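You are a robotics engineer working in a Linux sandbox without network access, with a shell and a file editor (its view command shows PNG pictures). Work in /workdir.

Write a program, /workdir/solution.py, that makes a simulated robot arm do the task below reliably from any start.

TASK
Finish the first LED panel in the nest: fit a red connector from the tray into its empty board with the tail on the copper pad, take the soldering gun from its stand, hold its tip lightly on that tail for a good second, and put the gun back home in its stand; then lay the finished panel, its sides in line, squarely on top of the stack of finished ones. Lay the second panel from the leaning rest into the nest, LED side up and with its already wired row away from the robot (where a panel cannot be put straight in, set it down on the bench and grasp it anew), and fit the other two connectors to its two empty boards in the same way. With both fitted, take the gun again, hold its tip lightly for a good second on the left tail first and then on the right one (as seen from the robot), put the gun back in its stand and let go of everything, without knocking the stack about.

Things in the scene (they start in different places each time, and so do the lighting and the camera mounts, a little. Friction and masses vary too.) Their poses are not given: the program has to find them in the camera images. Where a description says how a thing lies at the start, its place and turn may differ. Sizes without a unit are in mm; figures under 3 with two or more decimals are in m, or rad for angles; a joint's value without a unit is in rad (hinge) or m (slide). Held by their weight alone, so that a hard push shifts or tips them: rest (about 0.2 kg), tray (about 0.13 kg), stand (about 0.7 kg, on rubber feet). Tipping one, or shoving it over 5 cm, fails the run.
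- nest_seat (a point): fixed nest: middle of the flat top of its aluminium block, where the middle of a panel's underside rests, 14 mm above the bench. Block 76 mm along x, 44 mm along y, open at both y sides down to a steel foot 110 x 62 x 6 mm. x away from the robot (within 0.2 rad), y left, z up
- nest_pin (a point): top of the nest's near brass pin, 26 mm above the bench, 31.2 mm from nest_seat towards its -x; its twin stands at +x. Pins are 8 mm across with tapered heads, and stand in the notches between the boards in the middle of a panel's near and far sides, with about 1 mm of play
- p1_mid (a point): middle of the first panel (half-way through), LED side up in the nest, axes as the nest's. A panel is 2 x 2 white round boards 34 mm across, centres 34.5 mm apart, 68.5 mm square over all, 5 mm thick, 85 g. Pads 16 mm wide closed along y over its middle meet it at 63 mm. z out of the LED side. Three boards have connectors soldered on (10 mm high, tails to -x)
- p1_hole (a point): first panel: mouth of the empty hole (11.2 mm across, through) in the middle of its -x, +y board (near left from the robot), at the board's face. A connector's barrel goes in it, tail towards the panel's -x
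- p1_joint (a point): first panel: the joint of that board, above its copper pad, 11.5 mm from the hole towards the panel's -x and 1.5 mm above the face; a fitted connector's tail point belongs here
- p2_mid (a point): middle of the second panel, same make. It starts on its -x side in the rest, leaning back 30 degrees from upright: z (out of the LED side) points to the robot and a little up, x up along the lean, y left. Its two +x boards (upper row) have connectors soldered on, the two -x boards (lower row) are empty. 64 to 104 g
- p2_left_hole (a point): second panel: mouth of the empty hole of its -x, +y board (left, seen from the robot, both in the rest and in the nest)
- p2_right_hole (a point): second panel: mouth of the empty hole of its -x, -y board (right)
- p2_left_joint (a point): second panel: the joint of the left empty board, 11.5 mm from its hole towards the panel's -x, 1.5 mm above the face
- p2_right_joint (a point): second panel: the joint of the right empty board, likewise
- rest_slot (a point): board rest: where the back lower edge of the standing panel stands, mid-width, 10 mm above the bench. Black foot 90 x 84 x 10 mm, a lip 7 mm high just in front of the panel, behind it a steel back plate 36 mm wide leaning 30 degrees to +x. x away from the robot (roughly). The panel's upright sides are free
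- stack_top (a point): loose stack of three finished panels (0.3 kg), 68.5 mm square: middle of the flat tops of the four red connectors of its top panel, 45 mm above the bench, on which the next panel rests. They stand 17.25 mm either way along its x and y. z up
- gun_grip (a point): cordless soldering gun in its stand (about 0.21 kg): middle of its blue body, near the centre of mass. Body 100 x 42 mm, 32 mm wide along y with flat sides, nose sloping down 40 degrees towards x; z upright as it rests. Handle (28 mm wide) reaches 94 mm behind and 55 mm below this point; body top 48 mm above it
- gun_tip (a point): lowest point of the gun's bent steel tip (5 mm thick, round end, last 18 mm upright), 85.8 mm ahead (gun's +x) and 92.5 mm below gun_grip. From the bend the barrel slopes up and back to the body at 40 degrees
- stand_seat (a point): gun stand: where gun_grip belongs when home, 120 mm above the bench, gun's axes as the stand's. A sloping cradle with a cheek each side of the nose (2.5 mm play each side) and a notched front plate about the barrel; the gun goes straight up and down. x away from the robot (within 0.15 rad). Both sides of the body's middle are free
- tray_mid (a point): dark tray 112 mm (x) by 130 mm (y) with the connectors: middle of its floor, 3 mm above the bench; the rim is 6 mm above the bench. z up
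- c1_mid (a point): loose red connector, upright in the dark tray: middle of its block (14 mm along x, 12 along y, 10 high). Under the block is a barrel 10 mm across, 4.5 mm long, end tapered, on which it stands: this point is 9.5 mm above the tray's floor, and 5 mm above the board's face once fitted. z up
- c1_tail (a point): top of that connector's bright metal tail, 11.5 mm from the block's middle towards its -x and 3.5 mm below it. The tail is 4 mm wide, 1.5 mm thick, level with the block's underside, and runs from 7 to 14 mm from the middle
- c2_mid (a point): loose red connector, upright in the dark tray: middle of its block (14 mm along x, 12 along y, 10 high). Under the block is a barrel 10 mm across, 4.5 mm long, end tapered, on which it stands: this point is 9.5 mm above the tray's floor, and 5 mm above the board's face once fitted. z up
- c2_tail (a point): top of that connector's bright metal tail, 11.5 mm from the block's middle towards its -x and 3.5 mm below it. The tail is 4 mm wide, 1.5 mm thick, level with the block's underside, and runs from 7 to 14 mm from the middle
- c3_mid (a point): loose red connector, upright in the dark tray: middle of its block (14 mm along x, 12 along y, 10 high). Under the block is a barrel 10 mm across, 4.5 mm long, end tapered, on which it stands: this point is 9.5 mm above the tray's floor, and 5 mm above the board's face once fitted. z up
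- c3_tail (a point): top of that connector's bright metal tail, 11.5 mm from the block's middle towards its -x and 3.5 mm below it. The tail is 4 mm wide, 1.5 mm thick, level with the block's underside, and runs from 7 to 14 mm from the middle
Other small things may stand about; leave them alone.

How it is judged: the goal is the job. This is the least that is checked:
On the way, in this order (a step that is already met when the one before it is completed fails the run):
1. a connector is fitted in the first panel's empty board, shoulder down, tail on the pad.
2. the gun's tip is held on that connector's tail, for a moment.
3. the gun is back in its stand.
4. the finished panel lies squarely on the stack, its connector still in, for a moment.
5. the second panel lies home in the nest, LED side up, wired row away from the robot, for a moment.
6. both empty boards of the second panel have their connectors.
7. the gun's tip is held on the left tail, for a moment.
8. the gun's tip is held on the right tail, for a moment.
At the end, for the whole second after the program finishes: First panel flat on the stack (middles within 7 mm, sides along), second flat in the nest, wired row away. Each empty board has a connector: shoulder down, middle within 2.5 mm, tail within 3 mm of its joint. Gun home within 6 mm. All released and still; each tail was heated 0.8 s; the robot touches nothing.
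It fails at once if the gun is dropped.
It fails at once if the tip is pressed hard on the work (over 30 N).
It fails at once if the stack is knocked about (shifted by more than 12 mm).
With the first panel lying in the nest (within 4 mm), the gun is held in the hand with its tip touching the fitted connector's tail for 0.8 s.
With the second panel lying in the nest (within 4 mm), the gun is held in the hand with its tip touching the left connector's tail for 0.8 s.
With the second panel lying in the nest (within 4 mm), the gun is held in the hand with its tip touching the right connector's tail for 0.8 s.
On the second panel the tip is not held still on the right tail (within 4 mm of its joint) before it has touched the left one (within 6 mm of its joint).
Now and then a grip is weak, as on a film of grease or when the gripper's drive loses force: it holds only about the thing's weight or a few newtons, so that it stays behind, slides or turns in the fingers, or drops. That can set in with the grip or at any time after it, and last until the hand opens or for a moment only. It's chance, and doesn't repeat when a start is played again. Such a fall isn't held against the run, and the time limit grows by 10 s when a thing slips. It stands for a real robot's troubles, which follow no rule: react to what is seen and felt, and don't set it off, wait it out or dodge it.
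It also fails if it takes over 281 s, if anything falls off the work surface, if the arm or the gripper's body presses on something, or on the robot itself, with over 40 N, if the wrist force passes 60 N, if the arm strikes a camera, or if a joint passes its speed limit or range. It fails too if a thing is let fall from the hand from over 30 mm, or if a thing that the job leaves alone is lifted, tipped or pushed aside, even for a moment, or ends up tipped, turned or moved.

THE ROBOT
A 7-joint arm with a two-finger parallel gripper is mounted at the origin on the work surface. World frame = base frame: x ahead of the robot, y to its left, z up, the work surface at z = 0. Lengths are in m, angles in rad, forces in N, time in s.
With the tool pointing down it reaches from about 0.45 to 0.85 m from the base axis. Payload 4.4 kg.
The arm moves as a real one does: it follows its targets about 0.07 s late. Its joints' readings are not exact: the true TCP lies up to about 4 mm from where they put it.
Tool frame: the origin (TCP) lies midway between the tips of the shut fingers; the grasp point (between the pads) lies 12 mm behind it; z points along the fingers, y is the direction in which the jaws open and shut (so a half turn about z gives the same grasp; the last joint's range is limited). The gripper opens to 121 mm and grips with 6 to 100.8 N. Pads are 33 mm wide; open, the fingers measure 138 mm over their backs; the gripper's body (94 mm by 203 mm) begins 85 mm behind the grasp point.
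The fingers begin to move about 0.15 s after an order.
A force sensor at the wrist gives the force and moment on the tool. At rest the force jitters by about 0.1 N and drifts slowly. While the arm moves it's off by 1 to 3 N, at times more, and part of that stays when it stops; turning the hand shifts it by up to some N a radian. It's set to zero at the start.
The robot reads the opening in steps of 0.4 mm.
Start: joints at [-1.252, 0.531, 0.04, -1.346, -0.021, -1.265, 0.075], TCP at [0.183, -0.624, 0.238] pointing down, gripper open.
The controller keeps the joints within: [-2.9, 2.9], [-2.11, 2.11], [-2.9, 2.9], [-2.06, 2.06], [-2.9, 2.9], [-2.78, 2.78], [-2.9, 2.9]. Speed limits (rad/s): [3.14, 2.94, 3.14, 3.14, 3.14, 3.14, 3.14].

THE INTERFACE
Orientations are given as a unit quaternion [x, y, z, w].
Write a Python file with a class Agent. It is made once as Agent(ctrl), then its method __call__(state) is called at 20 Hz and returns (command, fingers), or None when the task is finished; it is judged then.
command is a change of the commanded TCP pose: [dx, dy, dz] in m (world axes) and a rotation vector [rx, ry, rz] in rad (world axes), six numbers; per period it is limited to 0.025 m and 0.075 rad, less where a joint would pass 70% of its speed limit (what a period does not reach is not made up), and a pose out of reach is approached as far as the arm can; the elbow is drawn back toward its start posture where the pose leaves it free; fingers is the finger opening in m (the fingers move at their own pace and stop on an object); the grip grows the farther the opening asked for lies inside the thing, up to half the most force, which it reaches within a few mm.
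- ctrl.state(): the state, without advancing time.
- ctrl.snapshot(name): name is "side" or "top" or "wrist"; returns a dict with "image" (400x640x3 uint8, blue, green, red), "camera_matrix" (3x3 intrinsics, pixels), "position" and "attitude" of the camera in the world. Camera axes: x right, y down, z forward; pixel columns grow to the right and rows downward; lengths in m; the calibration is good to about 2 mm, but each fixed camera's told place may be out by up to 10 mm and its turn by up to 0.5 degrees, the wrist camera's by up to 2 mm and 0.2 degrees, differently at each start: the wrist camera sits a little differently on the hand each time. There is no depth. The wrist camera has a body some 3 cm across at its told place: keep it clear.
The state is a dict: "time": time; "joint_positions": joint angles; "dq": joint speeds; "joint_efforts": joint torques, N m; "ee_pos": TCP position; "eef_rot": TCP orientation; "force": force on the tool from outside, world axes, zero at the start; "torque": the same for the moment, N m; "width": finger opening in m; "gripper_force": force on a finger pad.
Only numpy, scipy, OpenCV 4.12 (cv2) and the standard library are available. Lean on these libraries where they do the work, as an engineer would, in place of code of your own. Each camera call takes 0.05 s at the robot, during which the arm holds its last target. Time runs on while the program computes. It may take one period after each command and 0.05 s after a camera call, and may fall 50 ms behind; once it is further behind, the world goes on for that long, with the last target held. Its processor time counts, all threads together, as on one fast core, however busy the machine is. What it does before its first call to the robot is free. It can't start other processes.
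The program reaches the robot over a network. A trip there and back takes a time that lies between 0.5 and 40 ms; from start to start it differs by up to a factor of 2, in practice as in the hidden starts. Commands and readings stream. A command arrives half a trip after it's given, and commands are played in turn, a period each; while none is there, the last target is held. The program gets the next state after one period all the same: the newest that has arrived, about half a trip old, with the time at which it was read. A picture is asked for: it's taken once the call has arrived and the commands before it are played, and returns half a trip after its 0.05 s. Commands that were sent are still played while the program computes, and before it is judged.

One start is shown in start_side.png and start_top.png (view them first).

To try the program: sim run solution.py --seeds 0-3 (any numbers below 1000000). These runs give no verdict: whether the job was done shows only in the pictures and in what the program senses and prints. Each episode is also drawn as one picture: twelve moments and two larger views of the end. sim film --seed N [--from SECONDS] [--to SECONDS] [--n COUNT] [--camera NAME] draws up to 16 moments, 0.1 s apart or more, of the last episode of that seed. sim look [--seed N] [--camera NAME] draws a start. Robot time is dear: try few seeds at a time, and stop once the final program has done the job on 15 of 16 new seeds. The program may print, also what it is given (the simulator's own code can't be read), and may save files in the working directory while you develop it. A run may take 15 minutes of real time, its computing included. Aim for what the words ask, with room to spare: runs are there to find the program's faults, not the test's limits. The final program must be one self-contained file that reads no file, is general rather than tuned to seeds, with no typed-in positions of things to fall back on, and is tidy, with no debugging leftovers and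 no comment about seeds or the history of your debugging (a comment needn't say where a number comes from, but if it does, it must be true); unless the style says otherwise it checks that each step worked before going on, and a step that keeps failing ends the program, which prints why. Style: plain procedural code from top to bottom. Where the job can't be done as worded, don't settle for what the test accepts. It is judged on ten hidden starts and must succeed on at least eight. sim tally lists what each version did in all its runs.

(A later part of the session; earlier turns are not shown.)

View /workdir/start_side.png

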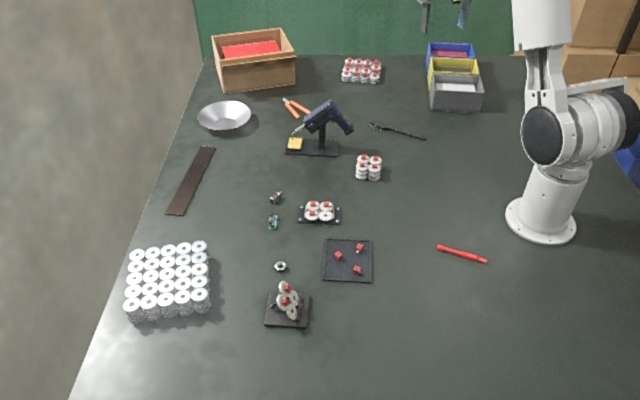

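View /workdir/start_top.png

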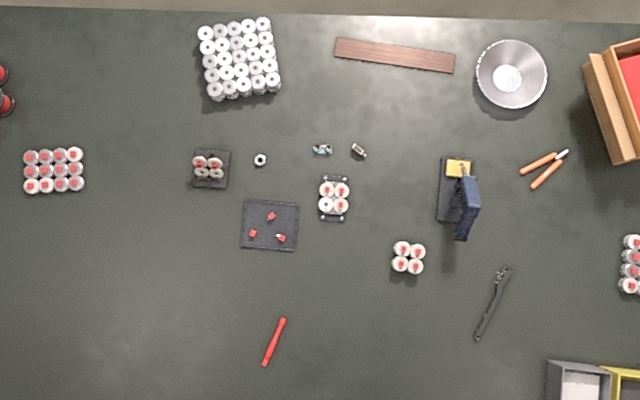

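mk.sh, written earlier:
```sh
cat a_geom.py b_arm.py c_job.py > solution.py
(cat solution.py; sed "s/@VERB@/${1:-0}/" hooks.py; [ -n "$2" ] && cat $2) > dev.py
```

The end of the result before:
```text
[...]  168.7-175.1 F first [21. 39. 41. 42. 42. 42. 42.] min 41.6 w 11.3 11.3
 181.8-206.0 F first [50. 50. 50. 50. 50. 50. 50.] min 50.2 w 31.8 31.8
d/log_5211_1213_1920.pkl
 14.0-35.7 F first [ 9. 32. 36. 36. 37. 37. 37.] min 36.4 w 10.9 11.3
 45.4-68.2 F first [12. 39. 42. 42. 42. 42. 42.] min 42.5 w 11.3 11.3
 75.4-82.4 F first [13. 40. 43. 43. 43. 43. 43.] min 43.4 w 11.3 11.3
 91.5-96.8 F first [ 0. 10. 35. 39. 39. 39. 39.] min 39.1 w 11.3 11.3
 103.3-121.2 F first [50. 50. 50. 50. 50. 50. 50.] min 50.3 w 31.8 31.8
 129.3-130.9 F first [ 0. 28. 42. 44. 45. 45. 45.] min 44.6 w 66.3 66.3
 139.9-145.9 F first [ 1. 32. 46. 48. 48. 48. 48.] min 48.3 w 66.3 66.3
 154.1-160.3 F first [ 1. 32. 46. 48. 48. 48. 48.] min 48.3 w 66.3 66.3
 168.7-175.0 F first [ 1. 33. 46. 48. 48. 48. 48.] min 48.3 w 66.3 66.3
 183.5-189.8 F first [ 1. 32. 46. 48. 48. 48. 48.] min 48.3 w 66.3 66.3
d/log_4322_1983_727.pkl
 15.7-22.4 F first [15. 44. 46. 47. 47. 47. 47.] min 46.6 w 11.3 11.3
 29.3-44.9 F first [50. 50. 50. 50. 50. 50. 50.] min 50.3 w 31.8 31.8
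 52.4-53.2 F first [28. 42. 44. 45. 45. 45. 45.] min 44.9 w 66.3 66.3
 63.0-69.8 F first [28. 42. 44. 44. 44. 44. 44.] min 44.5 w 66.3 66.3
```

```bash
cd /workdir && sh mk.sh 1 && python3 - <<'E'
import ast,re,collections
src=open('solution.py').read(); t=ast.parse(src)
loads=collections.Counter(n.id for n in ast.walk(t) if isinstance(n,ast.Name) and isinstance(n.ctx,ast.Load))
for n in t.body:
    names=[]
    if isinstance(n,(ast.FunctionDef,ast.ClassDef)): names=[n.name]
    elif isinstance(n,ast.Assign): names=[x.id for tt in n.targets for x in ast.walk(tt) if isinstance(x,ast.Name)]
    elif isinstance(n,(ast.Import,ast.ImportFrom)): names=[a.asname or a.name for a in n.names]
    for x in names:
        if not loads[x]: print('unused',x)
for f in ast.walk(t):
    if isinstance(f,ast.FunctionDef):
        l={n.id for n in ast.walk(f) if isinstance(n,ast.Name) and isinstance(n.ctx,ast.Load)}
        s={n.id for n in ast.walk(f) if isinstance(n,ast.Name) and isinstance(n.ctx,ast.Store)}|{a.arg for a in f.args.args}
        if s-l-{'_'}: print(f.name,s-l-{'_'})
print(re.findall(r'(?i).*(?:seed|debug|open\(|todo).*',src))
E
md5sum solution.py; time sim run solution.py --seeds 200-203
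```

```text
aafa4de13db0d90ac3ce0d5fa3ffbbef  solution.py
seed 200: ran (185.55 s, 0.18 s of it while the program computed)
  peaks (forces smoothed over 0.04 s; joint_speed as a share of its limit): {'wrist_N': 10.61, 'joint_speed': 0.52}
  printed:
    Job done.
seed 201: ran (172.8 s, 0.17 s of it while the program computed)
  peaks (forces smoothed over 0.04 s; joint_speed as a share of its limit): {'wrist_N': 10.66, 'joint_speed': 0.43}
  printed:
    Job done.
seed 202: ran (190.43 s, 0.96 s of it while the program computed)
  peaks (forces smoothed over 0.04 s; joint_speed as a share of its limit): {'wrist_N': 8.45, 'joint_speed': 0.37}
  printed:
    The gun is not steady in the hand.
    The gun is not steady in the hand.
    Job done.
seed 203: ran (166.02 s, 0.17 s of it while the program computed)
  peaks (forces smoothed over 0.04 s; joint_speed as a share of its limit): {'wrist_N': 10.44, 'joint_speed': 0.47}
  printed:
    The gun slipped.
    The gun slipped.
    The gun slipped.
    Job done.
seed 200 drawn, picture: /workdir/pics/film_51_200.png
seed 201 drawn, picture: /workdir/pics/film_51_201.png
seed 202 drawn, picture: /workdir/pics/film_51_202.png
seed 203 drawn, picture: /workdir/pics/film_51_203.png
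4 run

real	4m52.265s
user	0m0.036s
sys	0m0.004s
```

View /workdir/pics/film_51_203.png

View /workdir/pics/film_51_202.png

```bash
cd /workdir && sim tally | tail -2; sim film --seed 203 --from 26 --to 56 --n 16 --camera wrist
```

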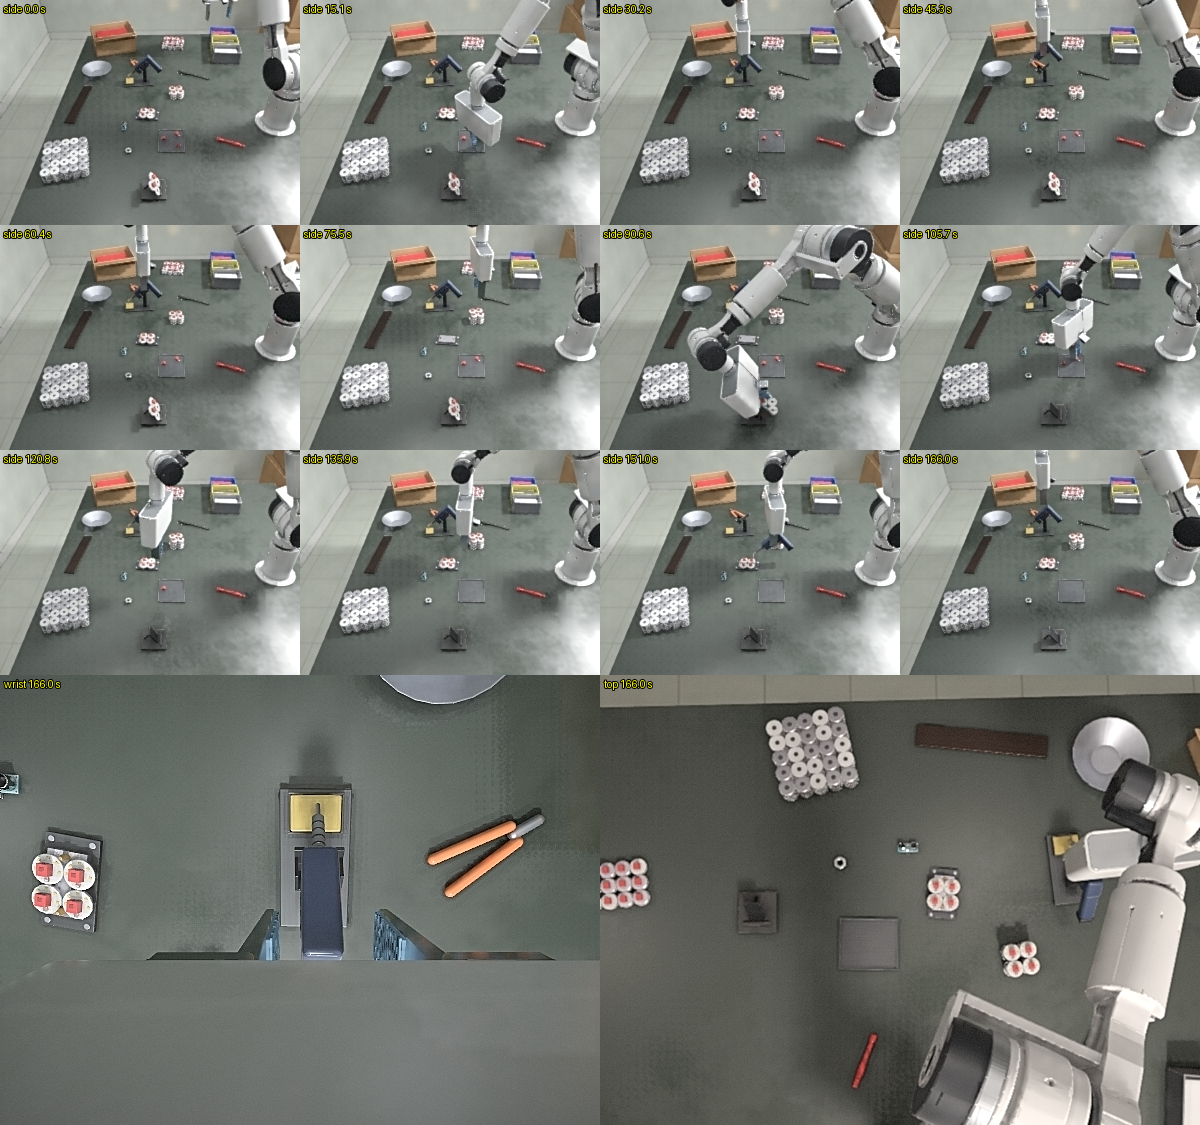

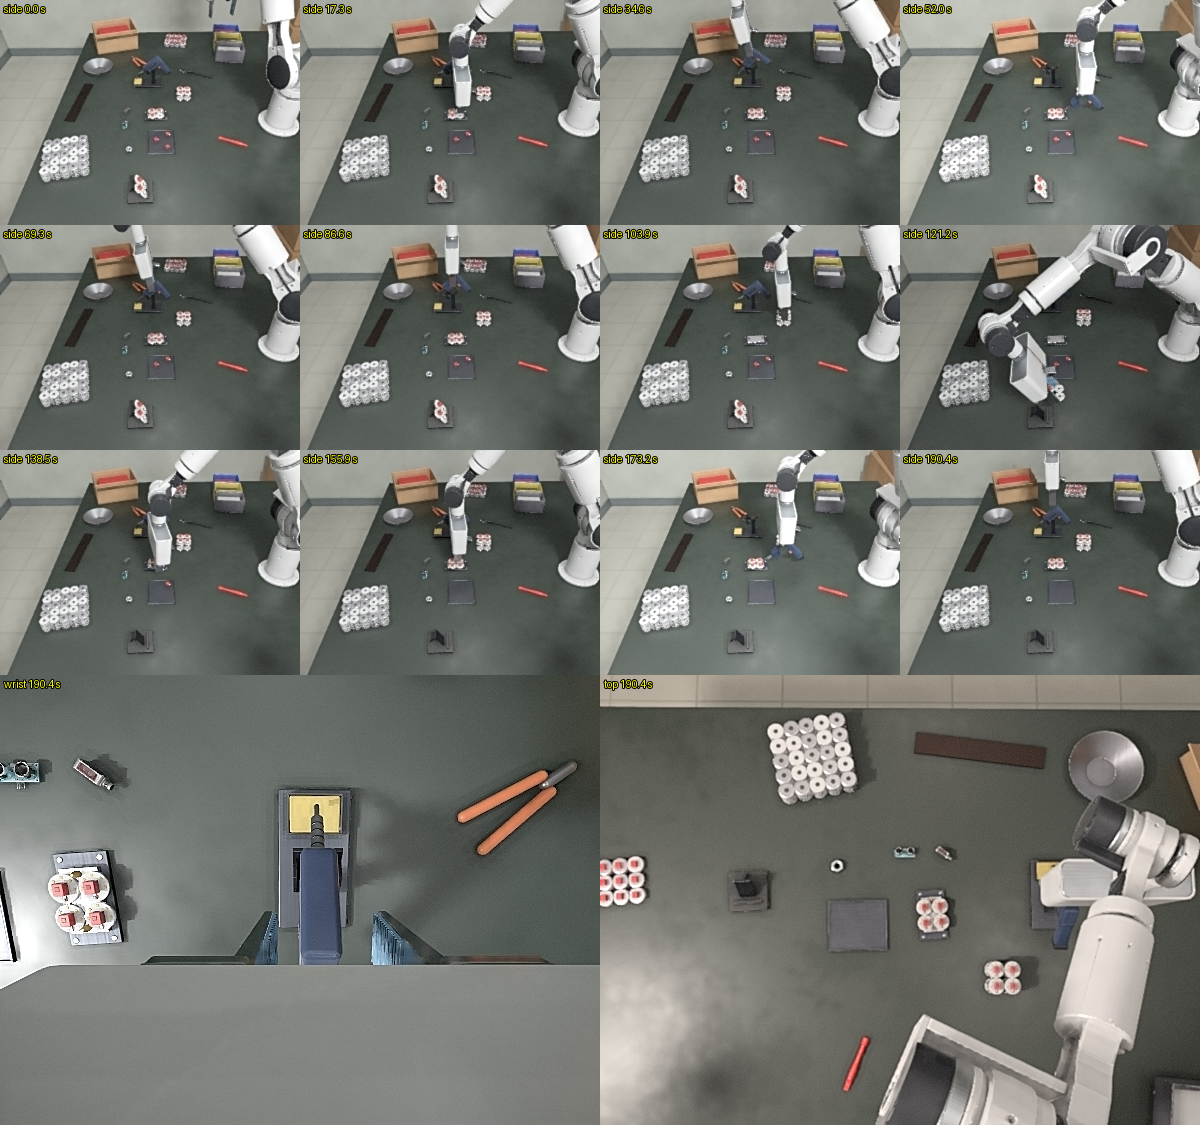

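```text
version 17, dev.py: 4 runs, on seeds 14,104-106; peak wrist force 18 N, highest fall 7 mm, largest shift of a thing to be left alone 11 mm
version 18, solution.py as it stands: 4 runs, on seeds 200-203; peak wrist force 11 N, highest fall 1 mm, largest shift of a thing to be left alone 0 mm
picture: /workdir/pics/part_2_203.png
```

View /workdir/pics/part_2_203.png

```bash
cd /workdir && sim film --seed 202 --from 27 --to 87 --n 16 --camera wrist
```

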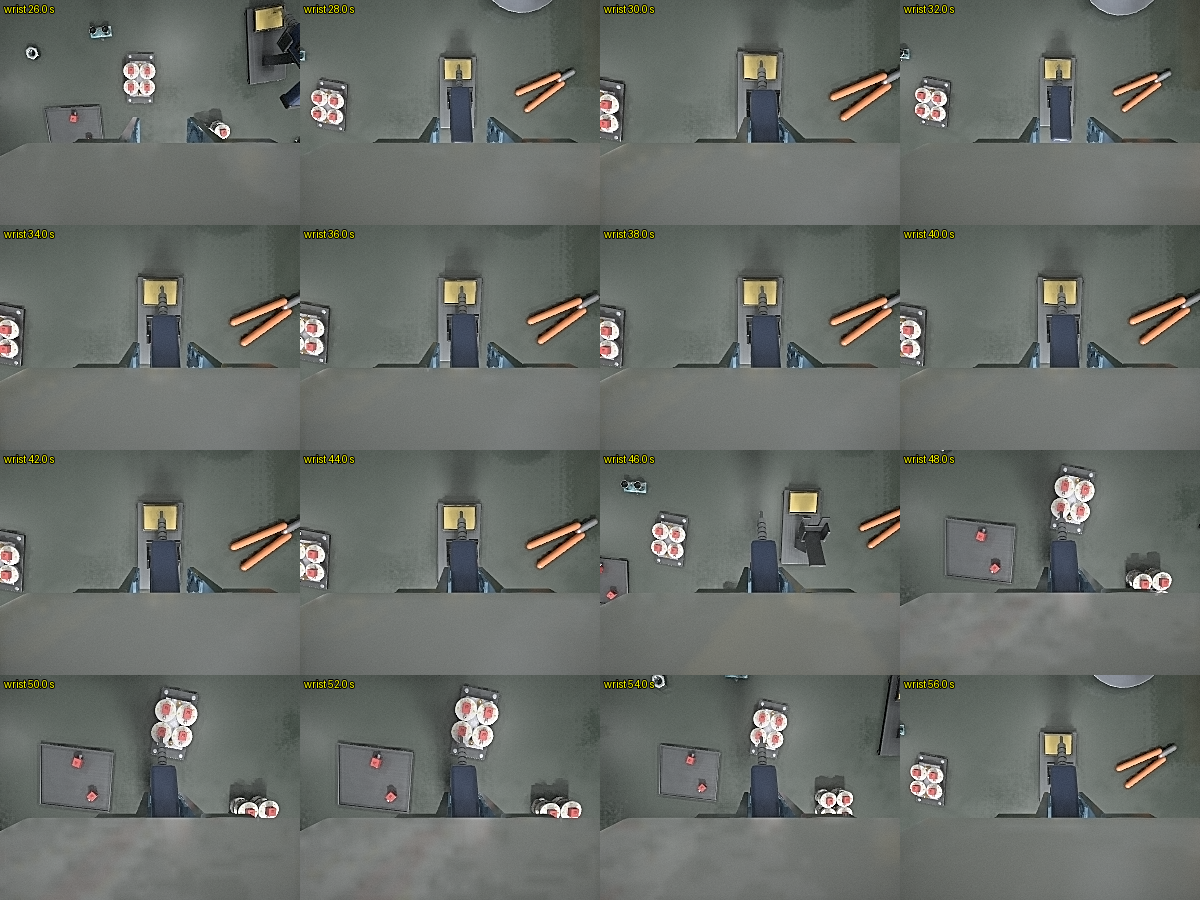

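```text
picture: /workdir/pics/part_3_202.png
```

View /workdir/pics/part_3_202.png

```bash
cd /workdir && sim film --seed 202 --from 27 --to 72 --n 16 --camera side
```

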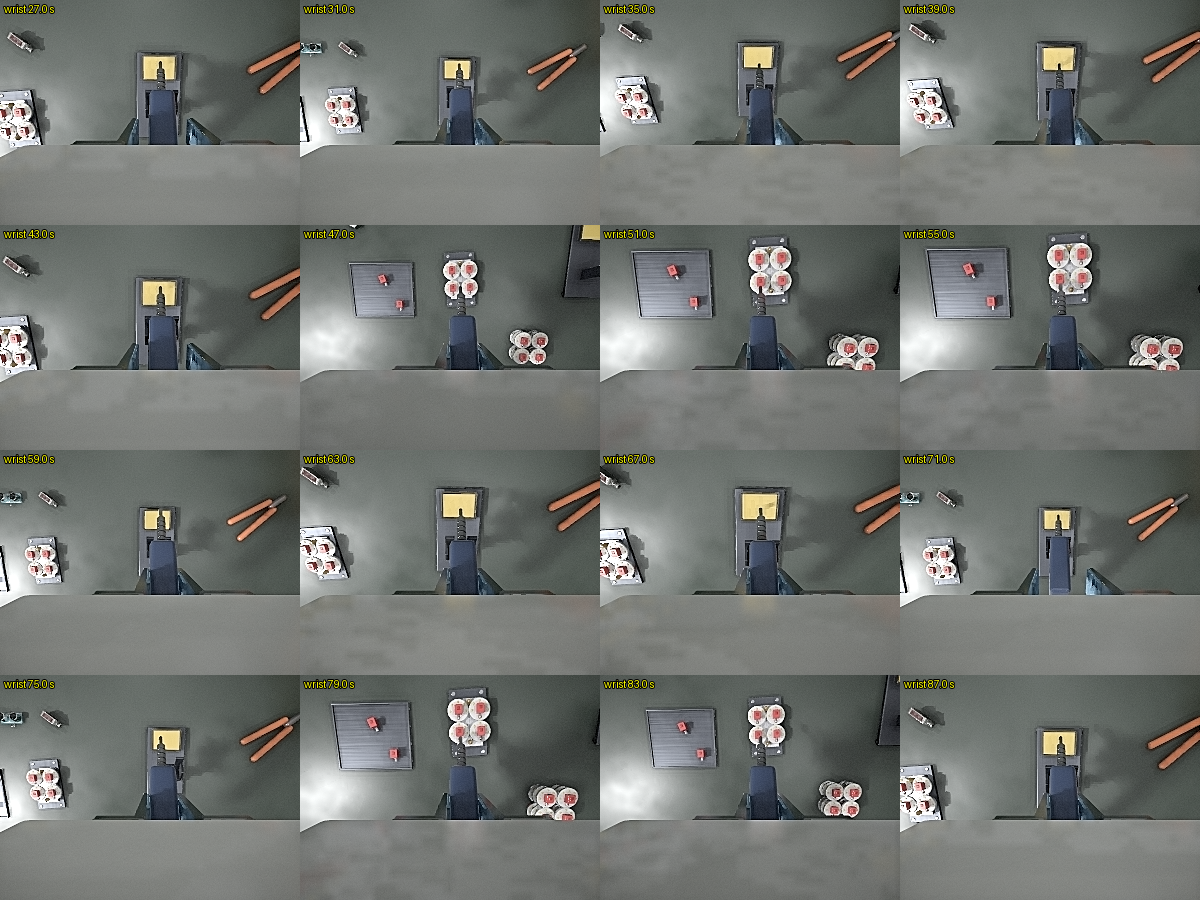

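```text
picture: /workdir/pics/part_4_202.png
```

View /workdir/pics/part_4_202.png

View /workdir/pics/film_51_200.png

View /workdir/pics/film_51_201.png

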